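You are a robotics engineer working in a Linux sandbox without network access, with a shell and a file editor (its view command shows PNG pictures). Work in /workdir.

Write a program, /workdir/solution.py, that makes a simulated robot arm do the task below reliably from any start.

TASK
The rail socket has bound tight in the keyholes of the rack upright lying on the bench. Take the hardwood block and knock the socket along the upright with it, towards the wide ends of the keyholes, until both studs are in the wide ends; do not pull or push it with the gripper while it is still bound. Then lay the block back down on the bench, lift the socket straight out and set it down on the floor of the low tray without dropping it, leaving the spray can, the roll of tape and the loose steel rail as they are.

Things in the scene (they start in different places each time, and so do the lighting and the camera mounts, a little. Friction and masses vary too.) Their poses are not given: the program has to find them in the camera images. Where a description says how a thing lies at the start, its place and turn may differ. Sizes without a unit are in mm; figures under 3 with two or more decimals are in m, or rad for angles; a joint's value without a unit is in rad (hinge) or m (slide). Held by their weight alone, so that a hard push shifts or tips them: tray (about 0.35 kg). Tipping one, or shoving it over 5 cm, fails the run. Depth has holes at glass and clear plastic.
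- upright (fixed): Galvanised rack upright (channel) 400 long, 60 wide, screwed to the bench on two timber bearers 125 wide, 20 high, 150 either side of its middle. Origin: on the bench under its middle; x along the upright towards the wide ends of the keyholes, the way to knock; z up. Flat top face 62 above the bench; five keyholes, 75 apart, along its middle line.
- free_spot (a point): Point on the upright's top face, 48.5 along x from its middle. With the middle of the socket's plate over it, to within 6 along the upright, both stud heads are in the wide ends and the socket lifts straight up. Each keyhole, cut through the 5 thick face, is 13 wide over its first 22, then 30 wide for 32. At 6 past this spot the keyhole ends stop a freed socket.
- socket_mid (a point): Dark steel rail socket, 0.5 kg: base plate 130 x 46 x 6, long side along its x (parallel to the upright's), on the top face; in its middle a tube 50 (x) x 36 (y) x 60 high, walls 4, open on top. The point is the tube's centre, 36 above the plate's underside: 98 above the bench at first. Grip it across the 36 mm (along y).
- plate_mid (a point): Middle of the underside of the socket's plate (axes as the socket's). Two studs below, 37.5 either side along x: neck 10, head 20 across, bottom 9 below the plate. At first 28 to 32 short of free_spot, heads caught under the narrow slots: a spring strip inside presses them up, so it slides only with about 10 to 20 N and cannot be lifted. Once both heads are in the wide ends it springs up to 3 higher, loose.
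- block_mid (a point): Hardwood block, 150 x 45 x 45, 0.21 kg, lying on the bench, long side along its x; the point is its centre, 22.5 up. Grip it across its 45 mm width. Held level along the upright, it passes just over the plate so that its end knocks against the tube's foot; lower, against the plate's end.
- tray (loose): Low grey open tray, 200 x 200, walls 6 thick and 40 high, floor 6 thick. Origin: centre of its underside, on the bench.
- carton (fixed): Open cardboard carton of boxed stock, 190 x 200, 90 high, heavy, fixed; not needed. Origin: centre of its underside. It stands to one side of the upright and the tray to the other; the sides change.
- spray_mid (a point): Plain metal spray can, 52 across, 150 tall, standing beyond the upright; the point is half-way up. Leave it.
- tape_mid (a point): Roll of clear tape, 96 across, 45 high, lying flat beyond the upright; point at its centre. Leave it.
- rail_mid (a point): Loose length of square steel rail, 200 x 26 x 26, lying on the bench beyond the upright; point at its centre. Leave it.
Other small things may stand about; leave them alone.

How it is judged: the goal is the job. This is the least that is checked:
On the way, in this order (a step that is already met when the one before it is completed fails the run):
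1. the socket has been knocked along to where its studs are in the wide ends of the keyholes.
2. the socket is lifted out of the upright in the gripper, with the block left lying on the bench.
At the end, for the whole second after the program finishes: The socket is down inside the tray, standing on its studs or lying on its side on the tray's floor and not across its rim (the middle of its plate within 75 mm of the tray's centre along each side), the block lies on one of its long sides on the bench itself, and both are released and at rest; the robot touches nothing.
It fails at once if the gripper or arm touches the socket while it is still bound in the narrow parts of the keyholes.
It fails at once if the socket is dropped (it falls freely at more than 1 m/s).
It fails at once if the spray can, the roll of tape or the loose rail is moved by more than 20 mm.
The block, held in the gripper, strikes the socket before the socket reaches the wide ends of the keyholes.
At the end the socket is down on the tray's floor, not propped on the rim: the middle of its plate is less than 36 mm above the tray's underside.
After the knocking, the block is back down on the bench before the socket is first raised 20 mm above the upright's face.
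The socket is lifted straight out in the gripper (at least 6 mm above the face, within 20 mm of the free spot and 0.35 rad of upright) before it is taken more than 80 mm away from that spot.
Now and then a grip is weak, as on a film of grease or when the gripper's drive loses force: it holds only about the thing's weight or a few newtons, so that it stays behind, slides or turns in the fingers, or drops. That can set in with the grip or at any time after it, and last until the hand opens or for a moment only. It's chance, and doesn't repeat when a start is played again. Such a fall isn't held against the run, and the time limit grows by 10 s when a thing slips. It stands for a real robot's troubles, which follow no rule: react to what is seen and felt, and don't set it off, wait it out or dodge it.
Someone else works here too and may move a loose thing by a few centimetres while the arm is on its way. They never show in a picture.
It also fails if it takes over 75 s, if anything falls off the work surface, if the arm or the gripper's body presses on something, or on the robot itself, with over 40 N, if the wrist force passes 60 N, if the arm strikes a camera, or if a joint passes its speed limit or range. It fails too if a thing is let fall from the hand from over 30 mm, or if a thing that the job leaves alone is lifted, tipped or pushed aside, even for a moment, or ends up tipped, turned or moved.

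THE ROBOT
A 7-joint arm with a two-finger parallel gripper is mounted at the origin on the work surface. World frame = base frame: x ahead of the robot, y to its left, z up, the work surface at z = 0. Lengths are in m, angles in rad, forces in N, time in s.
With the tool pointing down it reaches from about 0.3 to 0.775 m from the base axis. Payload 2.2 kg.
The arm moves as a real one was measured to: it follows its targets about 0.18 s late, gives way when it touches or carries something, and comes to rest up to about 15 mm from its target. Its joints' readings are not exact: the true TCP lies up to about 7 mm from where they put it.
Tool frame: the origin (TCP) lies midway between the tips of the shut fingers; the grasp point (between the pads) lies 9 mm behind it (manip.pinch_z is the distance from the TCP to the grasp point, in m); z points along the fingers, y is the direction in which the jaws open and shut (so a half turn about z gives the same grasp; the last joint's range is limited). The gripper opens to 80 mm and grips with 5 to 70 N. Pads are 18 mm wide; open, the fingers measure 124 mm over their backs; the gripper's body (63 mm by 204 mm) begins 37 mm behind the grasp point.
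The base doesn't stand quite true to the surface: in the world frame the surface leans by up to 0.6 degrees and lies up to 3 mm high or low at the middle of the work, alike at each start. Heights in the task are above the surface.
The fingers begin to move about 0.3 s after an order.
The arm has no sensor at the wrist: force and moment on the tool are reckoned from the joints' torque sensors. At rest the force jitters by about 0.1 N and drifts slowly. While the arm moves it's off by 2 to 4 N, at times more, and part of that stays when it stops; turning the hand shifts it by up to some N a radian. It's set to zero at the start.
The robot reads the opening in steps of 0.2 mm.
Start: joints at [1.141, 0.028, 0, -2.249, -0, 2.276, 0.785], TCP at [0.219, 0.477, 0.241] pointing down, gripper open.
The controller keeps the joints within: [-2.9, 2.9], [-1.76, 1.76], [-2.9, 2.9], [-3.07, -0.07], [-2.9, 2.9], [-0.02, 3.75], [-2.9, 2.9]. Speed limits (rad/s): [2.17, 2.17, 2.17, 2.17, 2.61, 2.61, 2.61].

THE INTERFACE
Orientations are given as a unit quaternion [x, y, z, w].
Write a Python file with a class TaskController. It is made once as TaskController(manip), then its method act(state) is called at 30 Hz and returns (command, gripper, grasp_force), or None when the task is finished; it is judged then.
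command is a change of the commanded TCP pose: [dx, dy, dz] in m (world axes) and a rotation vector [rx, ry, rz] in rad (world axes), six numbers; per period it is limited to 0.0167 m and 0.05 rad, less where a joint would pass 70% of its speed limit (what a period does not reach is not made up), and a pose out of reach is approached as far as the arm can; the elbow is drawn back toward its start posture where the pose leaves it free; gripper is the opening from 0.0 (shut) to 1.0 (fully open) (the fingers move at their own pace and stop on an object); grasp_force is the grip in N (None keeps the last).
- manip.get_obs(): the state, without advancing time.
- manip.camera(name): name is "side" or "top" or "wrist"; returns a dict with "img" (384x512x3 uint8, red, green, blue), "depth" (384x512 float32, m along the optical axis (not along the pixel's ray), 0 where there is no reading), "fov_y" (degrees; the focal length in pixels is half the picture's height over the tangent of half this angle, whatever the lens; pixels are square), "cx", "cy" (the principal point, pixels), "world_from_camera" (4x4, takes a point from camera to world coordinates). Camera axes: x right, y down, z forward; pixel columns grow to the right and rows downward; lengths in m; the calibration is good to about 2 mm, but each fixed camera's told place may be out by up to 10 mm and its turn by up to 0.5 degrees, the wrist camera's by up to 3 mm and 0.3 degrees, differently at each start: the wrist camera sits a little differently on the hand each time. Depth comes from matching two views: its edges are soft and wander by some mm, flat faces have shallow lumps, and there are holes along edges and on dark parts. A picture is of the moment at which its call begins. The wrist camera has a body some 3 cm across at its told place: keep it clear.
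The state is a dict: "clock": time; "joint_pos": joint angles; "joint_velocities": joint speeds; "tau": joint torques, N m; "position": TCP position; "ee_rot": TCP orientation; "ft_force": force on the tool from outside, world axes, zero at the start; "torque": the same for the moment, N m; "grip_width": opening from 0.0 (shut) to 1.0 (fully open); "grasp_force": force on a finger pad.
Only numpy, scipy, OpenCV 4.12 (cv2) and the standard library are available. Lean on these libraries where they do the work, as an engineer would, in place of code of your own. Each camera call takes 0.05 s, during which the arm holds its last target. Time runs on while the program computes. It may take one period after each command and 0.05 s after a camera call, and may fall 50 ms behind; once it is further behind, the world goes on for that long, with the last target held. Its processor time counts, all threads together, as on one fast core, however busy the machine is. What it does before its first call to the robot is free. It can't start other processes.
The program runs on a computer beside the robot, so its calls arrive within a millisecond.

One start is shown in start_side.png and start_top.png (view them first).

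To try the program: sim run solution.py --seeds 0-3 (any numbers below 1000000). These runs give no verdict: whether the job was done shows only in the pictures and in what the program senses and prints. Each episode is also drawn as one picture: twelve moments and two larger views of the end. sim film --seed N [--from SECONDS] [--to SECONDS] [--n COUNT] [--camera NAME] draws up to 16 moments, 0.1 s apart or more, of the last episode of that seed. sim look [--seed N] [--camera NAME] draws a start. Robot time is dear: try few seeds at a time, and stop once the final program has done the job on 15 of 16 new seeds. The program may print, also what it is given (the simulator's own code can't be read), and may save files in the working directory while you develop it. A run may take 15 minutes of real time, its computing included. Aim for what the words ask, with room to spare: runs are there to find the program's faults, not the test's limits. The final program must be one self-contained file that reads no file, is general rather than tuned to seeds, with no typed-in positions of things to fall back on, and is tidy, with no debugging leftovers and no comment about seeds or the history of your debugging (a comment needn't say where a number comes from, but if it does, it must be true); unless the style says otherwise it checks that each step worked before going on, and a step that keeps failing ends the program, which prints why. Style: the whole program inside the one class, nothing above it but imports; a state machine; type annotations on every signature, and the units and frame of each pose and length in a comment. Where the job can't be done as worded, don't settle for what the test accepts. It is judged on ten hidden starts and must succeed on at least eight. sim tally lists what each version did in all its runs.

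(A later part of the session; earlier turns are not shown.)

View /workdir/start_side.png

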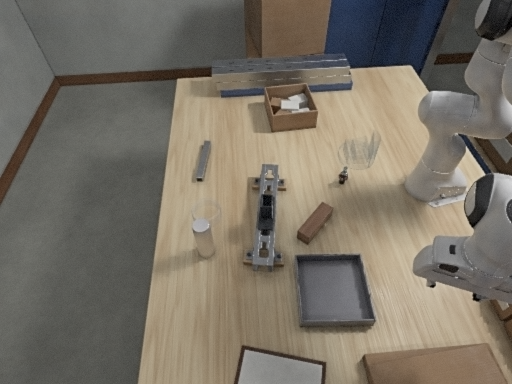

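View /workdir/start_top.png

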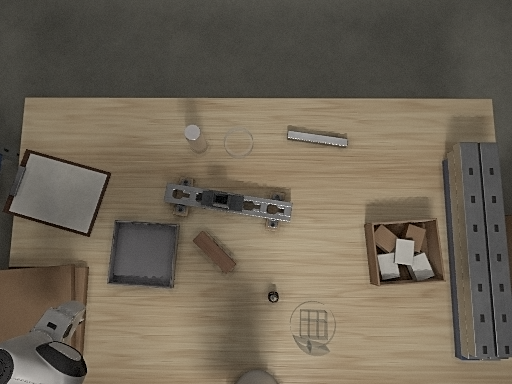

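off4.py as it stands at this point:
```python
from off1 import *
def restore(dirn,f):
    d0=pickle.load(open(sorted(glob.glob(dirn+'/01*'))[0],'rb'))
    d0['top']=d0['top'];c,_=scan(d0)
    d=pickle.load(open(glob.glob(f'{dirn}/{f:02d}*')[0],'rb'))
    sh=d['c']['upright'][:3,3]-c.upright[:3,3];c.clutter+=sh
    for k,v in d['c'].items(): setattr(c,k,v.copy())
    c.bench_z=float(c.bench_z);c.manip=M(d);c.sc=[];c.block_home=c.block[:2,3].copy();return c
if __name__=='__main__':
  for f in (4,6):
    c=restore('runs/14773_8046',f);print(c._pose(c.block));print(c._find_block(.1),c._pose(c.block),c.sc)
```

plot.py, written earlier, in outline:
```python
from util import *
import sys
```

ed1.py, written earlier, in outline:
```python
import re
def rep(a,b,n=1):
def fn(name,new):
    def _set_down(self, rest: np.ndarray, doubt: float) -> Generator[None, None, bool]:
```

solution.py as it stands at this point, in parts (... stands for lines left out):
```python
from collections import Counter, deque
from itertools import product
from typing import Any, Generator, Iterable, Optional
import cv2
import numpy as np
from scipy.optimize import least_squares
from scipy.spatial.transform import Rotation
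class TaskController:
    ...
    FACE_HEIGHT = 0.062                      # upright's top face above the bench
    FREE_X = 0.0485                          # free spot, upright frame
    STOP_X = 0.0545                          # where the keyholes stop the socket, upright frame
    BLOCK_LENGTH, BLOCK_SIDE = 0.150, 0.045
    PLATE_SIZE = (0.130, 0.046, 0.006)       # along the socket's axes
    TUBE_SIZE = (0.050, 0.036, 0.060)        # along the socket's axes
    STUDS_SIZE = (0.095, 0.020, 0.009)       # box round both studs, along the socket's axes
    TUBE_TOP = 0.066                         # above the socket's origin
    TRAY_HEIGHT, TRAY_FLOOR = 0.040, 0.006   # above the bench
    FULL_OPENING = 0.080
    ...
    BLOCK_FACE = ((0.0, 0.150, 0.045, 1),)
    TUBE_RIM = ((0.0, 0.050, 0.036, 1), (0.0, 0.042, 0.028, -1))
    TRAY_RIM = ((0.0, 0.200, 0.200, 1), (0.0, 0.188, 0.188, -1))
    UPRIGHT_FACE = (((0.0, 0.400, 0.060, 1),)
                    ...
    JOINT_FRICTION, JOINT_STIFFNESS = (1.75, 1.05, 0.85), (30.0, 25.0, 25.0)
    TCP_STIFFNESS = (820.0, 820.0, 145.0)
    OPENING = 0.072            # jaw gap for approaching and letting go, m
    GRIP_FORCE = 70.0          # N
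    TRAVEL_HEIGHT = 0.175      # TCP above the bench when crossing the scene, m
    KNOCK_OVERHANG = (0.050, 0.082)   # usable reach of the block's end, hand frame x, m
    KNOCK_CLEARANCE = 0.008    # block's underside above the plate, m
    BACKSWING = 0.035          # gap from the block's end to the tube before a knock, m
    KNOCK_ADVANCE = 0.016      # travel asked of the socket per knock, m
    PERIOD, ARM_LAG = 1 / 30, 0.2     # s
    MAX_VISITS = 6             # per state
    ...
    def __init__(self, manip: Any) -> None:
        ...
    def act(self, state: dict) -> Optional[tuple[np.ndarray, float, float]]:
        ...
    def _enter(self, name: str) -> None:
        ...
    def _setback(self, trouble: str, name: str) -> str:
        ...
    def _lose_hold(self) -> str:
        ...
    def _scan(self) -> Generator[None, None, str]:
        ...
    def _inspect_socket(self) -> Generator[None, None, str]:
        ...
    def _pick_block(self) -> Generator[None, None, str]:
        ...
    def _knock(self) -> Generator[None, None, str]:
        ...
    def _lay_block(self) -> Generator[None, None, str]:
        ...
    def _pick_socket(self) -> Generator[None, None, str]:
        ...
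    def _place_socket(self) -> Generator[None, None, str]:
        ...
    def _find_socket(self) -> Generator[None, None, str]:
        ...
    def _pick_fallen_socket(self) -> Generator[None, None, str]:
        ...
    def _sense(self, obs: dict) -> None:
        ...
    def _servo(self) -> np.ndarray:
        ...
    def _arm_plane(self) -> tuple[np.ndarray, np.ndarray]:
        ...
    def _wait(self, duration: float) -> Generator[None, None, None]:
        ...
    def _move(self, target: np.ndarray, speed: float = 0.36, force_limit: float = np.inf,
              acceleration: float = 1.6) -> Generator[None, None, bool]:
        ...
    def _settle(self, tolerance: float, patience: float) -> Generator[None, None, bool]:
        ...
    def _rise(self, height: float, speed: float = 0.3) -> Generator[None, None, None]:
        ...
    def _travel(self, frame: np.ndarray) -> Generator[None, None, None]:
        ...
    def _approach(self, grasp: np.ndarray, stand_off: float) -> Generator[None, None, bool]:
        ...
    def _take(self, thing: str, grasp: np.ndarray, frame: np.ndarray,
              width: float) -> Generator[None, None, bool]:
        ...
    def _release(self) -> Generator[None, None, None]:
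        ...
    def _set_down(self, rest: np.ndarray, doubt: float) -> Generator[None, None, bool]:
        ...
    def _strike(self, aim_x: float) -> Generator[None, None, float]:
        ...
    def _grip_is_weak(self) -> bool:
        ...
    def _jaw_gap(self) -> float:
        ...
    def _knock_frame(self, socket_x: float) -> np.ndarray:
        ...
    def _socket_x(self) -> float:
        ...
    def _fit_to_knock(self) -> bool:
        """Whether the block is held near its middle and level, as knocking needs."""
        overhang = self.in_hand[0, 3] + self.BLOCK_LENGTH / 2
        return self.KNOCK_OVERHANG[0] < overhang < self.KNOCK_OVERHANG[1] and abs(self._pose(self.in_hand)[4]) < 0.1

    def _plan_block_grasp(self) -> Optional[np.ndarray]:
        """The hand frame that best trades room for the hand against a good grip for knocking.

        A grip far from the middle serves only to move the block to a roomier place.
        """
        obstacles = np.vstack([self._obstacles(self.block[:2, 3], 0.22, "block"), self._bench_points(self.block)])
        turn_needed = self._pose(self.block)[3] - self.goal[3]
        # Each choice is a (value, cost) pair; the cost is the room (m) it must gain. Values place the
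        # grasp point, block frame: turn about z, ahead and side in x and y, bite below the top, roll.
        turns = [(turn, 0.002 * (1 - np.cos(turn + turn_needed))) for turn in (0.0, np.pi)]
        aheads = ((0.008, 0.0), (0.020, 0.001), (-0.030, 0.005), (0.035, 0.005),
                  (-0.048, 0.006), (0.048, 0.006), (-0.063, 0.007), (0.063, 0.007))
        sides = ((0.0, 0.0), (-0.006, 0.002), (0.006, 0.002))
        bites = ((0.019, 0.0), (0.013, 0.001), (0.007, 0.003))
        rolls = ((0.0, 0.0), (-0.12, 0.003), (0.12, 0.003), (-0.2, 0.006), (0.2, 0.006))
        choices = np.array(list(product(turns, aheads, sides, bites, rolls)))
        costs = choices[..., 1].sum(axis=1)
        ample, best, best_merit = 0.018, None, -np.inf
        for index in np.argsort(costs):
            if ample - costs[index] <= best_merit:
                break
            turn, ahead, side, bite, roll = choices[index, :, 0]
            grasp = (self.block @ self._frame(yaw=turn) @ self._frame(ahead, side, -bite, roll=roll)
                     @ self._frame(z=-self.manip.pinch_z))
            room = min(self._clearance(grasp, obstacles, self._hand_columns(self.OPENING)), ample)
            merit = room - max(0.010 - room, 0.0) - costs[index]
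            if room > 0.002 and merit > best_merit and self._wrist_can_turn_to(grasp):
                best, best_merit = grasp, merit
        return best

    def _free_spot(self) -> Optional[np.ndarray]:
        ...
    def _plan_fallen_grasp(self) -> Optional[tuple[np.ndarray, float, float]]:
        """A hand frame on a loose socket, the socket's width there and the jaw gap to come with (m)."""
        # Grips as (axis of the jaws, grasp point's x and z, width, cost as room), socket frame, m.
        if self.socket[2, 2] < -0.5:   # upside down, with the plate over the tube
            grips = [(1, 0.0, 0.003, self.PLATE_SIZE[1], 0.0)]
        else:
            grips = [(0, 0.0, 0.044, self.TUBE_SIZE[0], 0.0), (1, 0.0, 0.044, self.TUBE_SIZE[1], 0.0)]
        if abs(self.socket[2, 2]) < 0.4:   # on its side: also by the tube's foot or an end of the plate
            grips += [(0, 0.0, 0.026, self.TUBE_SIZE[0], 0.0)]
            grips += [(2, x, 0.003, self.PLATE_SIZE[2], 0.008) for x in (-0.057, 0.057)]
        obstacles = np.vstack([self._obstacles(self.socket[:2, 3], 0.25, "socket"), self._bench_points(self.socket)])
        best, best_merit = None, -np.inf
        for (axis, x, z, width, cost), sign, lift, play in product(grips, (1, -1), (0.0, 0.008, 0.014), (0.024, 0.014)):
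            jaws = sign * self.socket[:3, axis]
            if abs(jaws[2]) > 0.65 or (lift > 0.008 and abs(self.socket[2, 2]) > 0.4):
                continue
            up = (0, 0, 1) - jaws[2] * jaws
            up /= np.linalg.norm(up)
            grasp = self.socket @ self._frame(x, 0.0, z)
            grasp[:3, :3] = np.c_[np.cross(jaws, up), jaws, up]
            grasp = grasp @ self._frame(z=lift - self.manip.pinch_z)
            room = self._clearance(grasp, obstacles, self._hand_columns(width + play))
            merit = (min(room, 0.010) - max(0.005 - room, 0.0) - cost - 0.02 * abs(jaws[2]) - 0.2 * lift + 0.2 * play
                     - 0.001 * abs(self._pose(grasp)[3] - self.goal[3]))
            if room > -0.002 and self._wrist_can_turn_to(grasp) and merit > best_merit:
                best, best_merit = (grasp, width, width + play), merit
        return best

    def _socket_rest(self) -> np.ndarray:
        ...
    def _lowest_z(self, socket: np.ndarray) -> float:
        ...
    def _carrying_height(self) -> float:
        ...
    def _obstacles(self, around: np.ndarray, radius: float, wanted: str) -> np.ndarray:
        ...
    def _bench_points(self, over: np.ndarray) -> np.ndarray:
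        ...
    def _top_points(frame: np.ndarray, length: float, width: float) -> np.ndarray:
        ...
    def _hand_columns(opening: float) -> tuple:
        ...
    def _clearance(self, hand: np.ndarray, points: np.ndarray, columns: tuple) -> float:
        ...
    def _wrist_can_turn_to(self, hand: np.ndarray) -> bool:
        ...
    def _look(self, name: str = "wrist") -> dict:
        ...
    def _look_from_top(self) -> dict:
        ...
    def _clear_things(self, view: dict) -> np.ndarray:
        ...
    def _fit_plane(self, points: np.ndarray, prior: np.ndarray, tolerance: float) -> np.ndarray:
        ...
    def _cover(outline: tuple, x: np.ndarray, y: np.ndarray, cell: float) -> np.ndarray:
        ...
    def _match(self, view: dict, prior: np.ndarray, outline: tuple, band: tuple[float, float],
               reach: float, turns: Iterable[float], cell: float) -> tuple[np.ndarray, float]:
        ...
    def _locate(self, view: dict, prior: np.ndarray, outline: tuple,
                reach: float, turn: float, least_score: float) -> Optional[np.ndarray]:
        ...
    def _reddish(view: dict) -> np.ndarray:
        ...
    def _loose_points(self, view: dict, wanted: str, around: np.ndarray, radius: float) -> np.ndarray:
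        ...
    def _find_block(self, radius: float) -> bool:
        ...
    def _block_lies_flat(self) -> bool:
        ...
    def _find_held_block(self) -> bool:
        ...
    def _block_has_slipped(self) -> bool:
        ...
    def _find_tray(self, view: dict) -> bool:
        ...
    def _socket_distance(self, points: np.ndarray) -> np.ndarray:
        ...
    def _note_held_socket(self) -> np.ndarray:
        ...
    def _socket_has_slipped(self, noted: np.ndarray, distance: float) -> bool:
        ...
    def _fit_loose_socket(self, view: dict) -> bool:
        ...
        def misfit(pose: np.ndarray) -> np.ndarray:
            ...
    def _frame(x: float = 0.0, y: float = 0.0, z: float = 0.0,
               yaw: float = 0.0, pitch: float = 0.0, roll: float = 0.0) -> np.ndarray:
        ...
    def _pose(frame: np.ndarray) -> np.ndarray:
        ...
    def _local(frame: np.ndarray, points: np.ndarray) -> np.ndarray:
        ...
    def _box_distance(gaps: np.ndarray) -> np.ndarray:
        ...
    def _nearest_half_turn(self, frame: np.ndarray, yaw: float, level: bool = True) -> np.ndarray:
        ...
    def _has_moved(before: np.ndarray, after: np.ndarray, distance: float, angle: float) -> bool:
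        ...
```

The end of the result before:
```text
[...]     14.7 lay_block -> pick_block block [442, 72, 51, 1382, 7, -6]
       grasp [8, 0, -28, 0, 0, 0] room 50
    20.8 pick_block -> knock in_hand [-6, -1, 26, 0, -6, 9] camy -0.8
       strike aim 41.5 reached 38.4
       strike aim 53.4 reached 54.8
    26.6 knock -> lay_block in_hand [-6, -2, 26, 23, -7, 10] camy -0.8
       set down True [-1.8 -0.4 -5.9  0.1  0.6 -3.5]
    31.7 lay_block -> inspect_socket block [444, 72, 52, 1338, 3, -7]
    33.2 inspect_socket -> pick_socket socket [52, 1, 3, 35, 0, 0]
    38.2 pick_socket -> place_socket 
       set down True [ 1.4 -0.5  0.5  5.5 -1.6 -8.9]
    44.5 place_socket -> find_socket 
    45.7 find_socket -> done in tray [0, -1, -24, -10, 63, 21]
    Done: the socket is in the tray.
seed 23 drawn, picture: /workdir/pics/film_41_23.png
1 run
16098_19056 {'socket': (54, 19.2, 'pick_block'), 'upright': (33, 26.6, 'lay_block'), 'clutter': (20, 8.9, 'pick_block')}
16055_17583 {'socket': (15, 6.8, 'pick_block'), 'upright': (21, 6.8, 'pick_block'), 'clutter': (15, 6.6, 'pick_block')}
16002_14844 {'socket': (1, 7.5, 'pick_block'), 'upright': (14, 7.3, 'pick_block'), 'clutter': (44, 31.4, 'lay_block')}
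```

```bash
cd /workdir; export OMP_NUM_THREADS=1 OPENBLAS_NUM_THREADS=1; cat > off9.py <<'E'
from off4 import *
from plot import load
np.set_printoptions(precision=1,suppress=True)
D=sys.argv[1];c=restore(D,4);S=c.socket
print('block in upright',c._pose(np.linalg.inv(c.upright)@c.block)*1000)
tube=np.vstack([c._top_points(S@c._frame(z=z),.05,.036) for z in(.066,.05,.035,.02)]);pl=c._top_points(S@c._frame(z=.007),.13,.046)
for l in load(D)[::4]:
    if 4.5<l['clock']<10.3:
        H=c._frame(*l['pose']);G=c._frame(*l['goal']);cols=c._hand_columns(.072)
        print(round(l['clock'],2),'tube',[round(1000*c._clearance(x,tube,cols)) for x in(G,H)],'plate',[round(1000*c._clearance(x,pl,cols)) for x in(G,H)],'hand in U',c._pose(np.linalg.inv(c.upright)@H)*1000,'err',(l['pose']-l['goal'])*1000,l['ft_force'])
E
python3 off9.py runs/16002_14844; sim film --seed 30 --from 7 --to 9 --n 4 --camera side
```

```text
block in upright [-14.6  99.1 -16.7 238.2  -0.9  -1.6]
4.56 tube [48, 61] plate [73, 91] hand in U [  41.6  129.6   68.3  230.4   -7.4 -210.8] err [-2.8 -1.8 20.1 -7.8 -6.5 -9.2] [-1.8 -1.2 -0.1]
4.69 tube [36, 58] plate [65, 83] hand in U [  42.8  130.7   56.9  216.2  -10.9 -208.1] err [ -3.9  -0.7  21.9 -22.  -10.1  -6.6] [-2.5 -1.7  0.3]
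4.83 tube [24, 46] plate [58, 74] hand in U [  45.   131.6   43.7  214.6  -12.4 -206.1] err [ -4.9   1.4  21.3 -23.6 -11.5  -4.6] [-2.1  1.1 -1.4]
4.96 tube [16, 34] plate [54, 66] hand in U [  47.6  131.7   30.2  220.4  -10.5 -204.7] err [ -5.2   4.   18.5 -17.9  -9.6  -3.1] [-2.5  0.1 -0.4]
5.09 tube [12, 23] plate [53, 60] hand in U [  47.7  131.1   17.3  227.1   -6.  -202.8] err [ -4.5   4.1  13.6 -11.1  -5.2  -1.3] [-1.5  0.2 -0.5]
5.22 tube [12, 16] plate [52, 56] hand in U [  46.   130.     6.5  232.    -2.1 -200.7] err [-3.3  2.4  6.5 -6.3 -1.2  0.9] [-3.7 -0.5 -0.3]
5.36 tube [12, 14] plate [52, 54] hand in U [  44.1  128.8   -0.9  232.9   -0.9 -199.2] err [-2.   0.6 -0.7 -5.4  0.   2.4] [-2.6  0.2 -2.3]
5.49 tube [12, 13] plate [52, 53] hand in U [  43.3  127.5   -3.5  232.    -1.3 -198.1] err [-0.6 -0.2 -3.2 -6.3 -0.4  3.5] [-1.7 -0.6 -1.3]
5.62 tube [12, 12] plate [52, 51] hand in U [  43.6  125.8   -2.4  231.8   -1.2 -201.5] err [ 1.   0.2 -2.2 -6.5 -0.4  0.1] [-3.2 -0.5 -1.6]
5.76 tube [12, 10] plate [52, 50] hand in U [  43.9  124.8   -0.3  231.9   -1.6 -205. ] err [ 2.   0.6 -0.  -6.4 -0.7 -3.4] [-0.8 -0.1 -0.3]
5.89 tube [12, 10] plate [52, 50] hand in U [  44.3  124.2    1.7  232.1   -2.6 -205.7] err [ 2.5  1.   1.9 -6.1 -1.7 -4.1] [-2.6 -0.4  0.1]
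6.03 tube [12, 10] plate [52, 50] hand in U [  44.5  124.1    2.2  233.4   -2.6 -206. ] err [ 2.7  1.2  2.5 -4.8 -1.7 -4.4] [-3.2  0.2  0.3]
6.21 tube [12, 10] plate [52, 50] hand in U [  44.6  124.7    2.   235.8   -2.9 -205. ] err [ 1.9  1.3  3.  -2.4 -2.  -3.4] [-2.  -0.4  0.2]
6.34 tube [12, 11] plate [51, 51] hand in U [  44.5  125.6    0.8  236.9   -3.8 -203.1] err [-0.1  0.7  7.5 -1.4 -2.9 -1.4] [-1.2 -1.6  0.2]
6.47 tube [9, 13] plate [42, 52] hand in U [  43.5  127.    -3.7  239.6   -1.9 -200.2] err [-3.2 -0.9 12.   1.4 -1.   1.4] [-1.5  2.3 -0.8]
6.61 tube [8, 14] plate [31, 48] hand in U [  42.6  128.2  -10.8  243.6    1.5 -198.6] err [-6.5 -2.4 15.4  5.3  2.3  3. ] [-2.3 -0.2 -0.8]
6.74 tube [7, 13] plate [21, 39] hand in U [  42.7  127.2  -19.5  247.3    3.8 -199. ] err [-7.3 -2.9 16.4  9.1  4.7  2.7] [-2.1 -1.7 -0.9]
6.88 tube [5, 10] plate [15, 29] hand in U [  42.9  124.6  -29.5  250.1    5.2 -199. ] err [-6.  -2.9 13.  11.9  6.1  2.6] [-3.2 -0.9 -0.9]
7.01 tube [4, 9] plate [13, 18] hand in U [  43.2  121.9  -39.3  251.9    5.8 -198.3] err [-3.7 -2.6  5.  13.6  6.7  3.3] [-3.4  0.2  0.2]
7.14 tube [4, 5] plate [13, 11] hand in U [  43.4  119.7  -46.3  252.8    5.4 -197.8] err [-1.5 -2.3 -1.9 14.6  6.3  3.9] [-2.9  1.3 -1. ]
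7.28 tube [4, 4] plate [13, 9] hand in U [  43.8  118.1  -48.4  252.     4.2 -198.3] err [ 0.1 -1.8 -4.1 13.7  5.1  3.4] [-2.6  0.8 -1.3]
7.41 tube [4, 3] plate [13, 10] hand in U [  44.5  116.8  -47.4  247.7    2.8 -201.4] err [ 1.3 -1.  -3.1  9.5  3.7  0.2] [-2.4  0.4 -0.3]
7.54 tube [4, 1] plate [13, 13] hand in U [  45.5  115.   -44.5  243.6    1.4 -206.9] err [ 3.1  0.1 -0.2  5.3  2.3 -5.2] [-0.8 -1.6 -1.2]
7.67 tube [4, 3] plate [13, 15] hand in U [  46.2  114.2  -42.2  240.9   -0.3 -207.3] err [ 3.9  0.8  2.1  2.7  0.6 -5.7] [-1.3  1.2 -0.9]
7.81 tube [4, 2] plate [13, 15] hand in U [  46.5  114.1  -41.8  239.5   -1.4 -206.5] err [ 3.9  1.1  2.5  1.2 -0.5 -4.9] [-1.8  0.3 -1.4]
7.94 tube [4, 3] plate [13, 15] hand in U [  46.4  115.   -42.1  238.9   -2.1 -205. ] err [ 3.   1.   2.2  0.6 -1.2 -3.4] [-0.8  2.5 -0.3]
8.07 tube [4, 3] plate [13, 14] hand in U [  46.1  116.7  -42.9  238.8   -2.6 -202. ] err [ 1.4  0.6  1.5  0.6 -1.8 -0.4] [-1.3  1.6 -0. ]
8.21 tube [4, 3] plate [13, 14] hand in U [  46.2  117.1  -43.   238.9   -3.2 -201.4] err [ 1.   0.7  1.3  0.7 -2.3  0.2] [-1.8  1.4  1.2]
8.34 tube [4, 3] plate [13, 14] hand in U [  46.5  117.1  -43.   239.1   -3.7 -201.5] err [ 1.   1.   1.3  0.8 -2.8  0.1] [-1.9  1.3  1. ]
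8.47 tube [4, 3] plate [13, 14] hand in U [  46.8  117.1  -43.   239.3   -4.2 -201.6] err [ 0.9  1.3  1.3  1.  -3.3  0. ] [-0.3  1.1  1.3]
8.61 tube [4, 3] plate [13, 14] hand in U [  47.   117.   -42.9  238.9   -4.6 -201.8] err [ 1.   1.5  1.4  0.7 -3.8 -0.2] [-0.7  0.4  1.7]
8.74 tube [5, 3] plate [15, 14] hand in U [  47.   117.   -42.9  238.8   -5.  -201.9] err [ 1.4  1.6 -0.7  0.5 -4.1 -0.3] [-1.8  0.3  1.7]
8.88 tube [7, 3] plate [23, 14] hand in U [  47.1  117.   -42.9  238.5   -5.2 -201.9] err [ 3.   2.1 -8.4  0.3 -4.3 -0.3] [-1.5  0.6 -1. ]
9.01 tube [9, 4] plate [33, 15] hand in U [  46.9  117.5  -41.8  238.2   -5.9 -198.1] err [  4.4   2.5 -17.6  -0.1  -5.    3.5] [-0.6 -0.5 -2.5]
9.14 tube [9, 5] plate [43, 20] hand in U [  46.1  118.3  -36.1  237.4   -6.  -195.3] err [  5.6   2.2 -21.4  -0.8  -5.1   6.3] [-2.1 -1.3 -1.4]
9.28 tube [12, 6] plate [48, 31] hand in U [  44.8  119.1  -25.5  237.    -5.3 -196.5] err [  5.9   1.2 -15.9  -1.2  -4.4   5.1] [-3.4 -0.1 -3.7]
9.41 tube [12, 6] plate [49, 43] hand in U [  43.3  120.7  -14.2  236.9   -3.7 -199.5] err [ 4.3 -0.3 -4.9 -1.4 -2.9  2.1] [-2.1 -1.4 -3.6]
9.54 tube [12, 10] plate [49, 49] hand in U [  42.8  123.6   -7.3  237.3   -2.1 -202.4] err [ 1.5 -0.9  2.  -1.  -1.2 -0.8] [-1.7 -2.6 -2.7]
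9.72 tube [13, 15] plate [53, 51] hand in U [  43.2  128.    -7.   238.2   -1.7 -198.9] err [-0.6 -0.2 -9.4 -0.1 -0.9  2.8] [-3.2  0.5 -2.4]
9.86 tube [35, 14] plate [68, 52] hand in U [  42.9  128.3   -5.6  238.2   -1.  -197.1] err [  4.7   1.2 -36.1  -0.   -0.1   4.6] [-2.5 -0.4 -3.5]
9.99 tube [69, 13] plate [95, 54] hand in U [  42.2  127.7    7.3  239.3    0.  -192.1] err [ 12.1   2.5 -57.8   1.1   0.9   9.6] [-1.9 -0.7 -4.8]
10.12 tube [86, 36] plate [122, 66] hand in U [  41.9  128.    36.4  240.4   -0.6 -188.9] err [ 17.8   4.1 -59.5   2.1   0.3  12.7] [-2.5  0.5 -4.4]
10.26 tube [98, 65] plate [138, 96] hand in U [  41.4  131.5   74.5  240.1   -2.1 -190.7] err [ 17.6   4.4 -38.    1.9  -1.2  10.9] [-1.9  1.2 -1.7]
picture: /workdir/pics/part_0_30.png
```

```bash
cd /workdir; cat > ed10.py <<'E'
import ed1,re
from ed1 import rep,fn
rep('''        obstacles = np.vstack([self._obstacles(self.block[:2, 3], 0.22, "block"), self._bench_points(self.block)])
''','''        obstacles = self._surroundings(self.block, "block")
''')
rep('''        obstacles = np.vstack([self._obstacles(self.socket[:2, 3], 0.25, "socket"), self._bench_points(self.socket)])
''','''        obstacles = self._surroundings(self.socket, "socket")
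''')
fn('_bench_points','''
    def _surroundings(self, frame: np.ndarray, wanted: str) -> np.ndarray:
        """World points (m) that a tilted hand may meet near a frame: obstacles' tops and sides, and the bench."""
        tops = self._obstacles(frame[:2, 3], 0.2, wanted)
        sides = np.vstack([tops - (0, 0, drop) for drop in np.arange(0.015, 0.1, 0.015)])
        bench = self._top_points(self._frame(*frame[:2, 3], self.bench_z - 0.003), 0.26, 0.26)[::7]
        return np.vstack([tops, sides[sides[:, 2] > self.bench_z + 0.06], bench])
''')
rep('''        choices = np.array(list(product(turns, aheads, sides, bites, rolls)))
''','''        pitches = ((0.0, 0.0), (-0.25, 0.008), (0.25, 0.008))
        choices = np.array(list(product(turns, aheads, sides, bites, pitches, rolls)))
''')
rep('''            turn, ahead, side, bite, roll = choices[index, :, 0]
            grasp = (self.block @ self._frame(yaw=turn) @ self._frame(ahead, side, -bite, roll=roll)
                     @ self._frame(z=-self.manip.pinch_z))
''','''            turn, ahead, side, bite, pitch, roll = choices[index, :, 0]
            grasp = (self.block @ self._frame(yaw=turn) @ self._frame(ahead, side, -bite, roll=roll)
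                     @ self._frame(pitch=pitch) @ self._frame(z=-self.manip.pinch_z))
''')
rep("bite below the top, roll.","bite below the top, tilts.")
rep("A grip far from the middle serves only","A grip far from the middle, or pitched, serves only")
open('solution.py','w').write(ed1.s)
E
python3 ed10.py; export OMP_NUM_THREADS=1 OPENBLAS_NUM_THREADS=1; cat > off10.py <<'E'
from off4 import *
np.set_printoptions(precision=0,suppress=True,linewidth=200)
c=restore('runs/16002_14844',4);S=c.socket
tube=np.vstack([c._top_points(S@c._frame(z=z),.05,.036) for z in np.arange(.066,.01,-.005)]+[c._top_points(S@c._frame(z=.007),.13,.046)])
def go(n):
    c.goal[3]=c._pose(c.block)[3];t=time.process_time();g=c._plan_block_grasp();t=time.process_time()-t
    if g is None: print(n,None);return
    cols=c._hand_columns(.072);print(n,c._pose(np.linalg.inv(c.block)@g)*1000,'room',round(1000*c._clearance(g,c._surroundings(c.block,'block'),cols)),'socket',round(1000*c._clearance(g,tube,cols)),round(t,2))
go('s30')
for y in (.088,.10,.115,.13):
  for x in (-.05,-.015,.02,.06):
    for yaw in ((0,) if y<.09 else (0,.25)):
        c.block=c.upright@c._frame(x,y,-.017,yaw);go((x,y,yaw))
E
python3 off10.py
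```

```text
s30 [ -63.    4.  -28.    0.    0. -200.] room 7 socket 9 0.37
(-0.05, 0.088, 0) [  -8.    4.  -22. 3142.    0.  200.] room 11 socket 14 0.24
(-0.015, 0.088, 0) [ -48.    4.  -22.    0.    0. -200.] room 11 socket 14 0.29
(0.02, 0.088, 0) [  61.    4.  -21.  -51.  245. -206.] room 10 socket 15 0.38
(0.06, 0.088, 0) [  35.    4.  -22.    0.    0. -200.] room 11 socket 14 0.26
(-0.05, 0.1, 0) [ -48.   -1.  -22.    0.    0. -120.] room 15 socket 22 0.08
(-0.05, 0.1, 0.25) [ -30.    4.  -22.    0.    0. -200.] room 14 socket 16 0.18
(-0.015, 0.1, 0) [ -48.   -1.  -16.    0.    0. -120.] room 14 socket 15 0.14
(-0.015, 0.1, 0.25) [ -63.    4.  -28.    0.    0. -200.] room 7 socket 8 0.36
(0.02, 0.1, 0) [  61.   -1.  -15.  -31.  248. -124.] room 12 socket 15 0.35
(0.02, 0.1, 0.25) [  63.   -1.  -16.    0.    0. -120.] room 15 socket 16 0.12
(0.06, 0.1, 0) [  35.   -1.  -16.    0.    0. -120.] room 14 socket 15 0.12
(0.06, 0.1, 0.25) [  20.   -2.  -16.    0.    0. -200.] room 18 socket 21 0.04
(-0.05, 0.115, 0) [   -8.    -1.   -16. -3142.     0.   120.] room 15 socket 16 0.08
(-0.05, 0.115, 0.25) [ -48.   -1.  -16.    0.    0. -120.] room 15 socket 16 0.1
(-0.015, 0.115, 0) [ -48.   -1.  -16.    0.    0. -120.] room 15 socket 16 0.1
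(-0.015, 0.115, 0.25) [  63.    5.  -28.    0.    0. -120.] room 12 socket 12 0.18
(0.02, 0.115, 0) [   8.    4.  -22.    0.    0. -200.] room 6 socket 9 0.33
(0.02, 0.115, 0.25) [  63.   -1.  -16.    0.    0. -120.] room 17 socket 18 0.08
(0.06, 0.115, 0) [  48.   -1.  -16.    0.    0. -120.] room 16 socket 17 0.1
(0.06, 0.115, 0.25) [  20.   -1.  -16.    0.    0. -120.] room 16 socket 17 0.03
(-0.05, 0.13, 0) [   8.    5.  -28.    0.    0. -120.] room 14 socket 15 0.03
(-0.05, 0.13, 0.25) [  20.   -1.  -22.    0.    0. -120.] room 14 socket 14 0.03
(-0.015, 0.13, 0) [   8.    5.  -22.    0.    0. -120.] room 15 socket 18 0.03
(-0.015, 0.13, 0.25) [  20.    5.  -28.    0.    0. -120.] room 14 socket 16 0.03
(0.02, 0.13, 0) [   8.    5.  -22.    0.    0. -120.] room 15 socket 19 0.03
(0.02, 0.13, 0.25) [  20.    5.  -22.    0.    0. -120.] room 15 socket 19 0.03
(0.06, 0.13, 0) [   8.    5.  -22.    0.    0. -120.] room 15 socket 19 0.02
(0.06, 0.13, 0.25) [  20.   -1.  -16.    0.    0. -120.] room 19 socket 20 0.02
```

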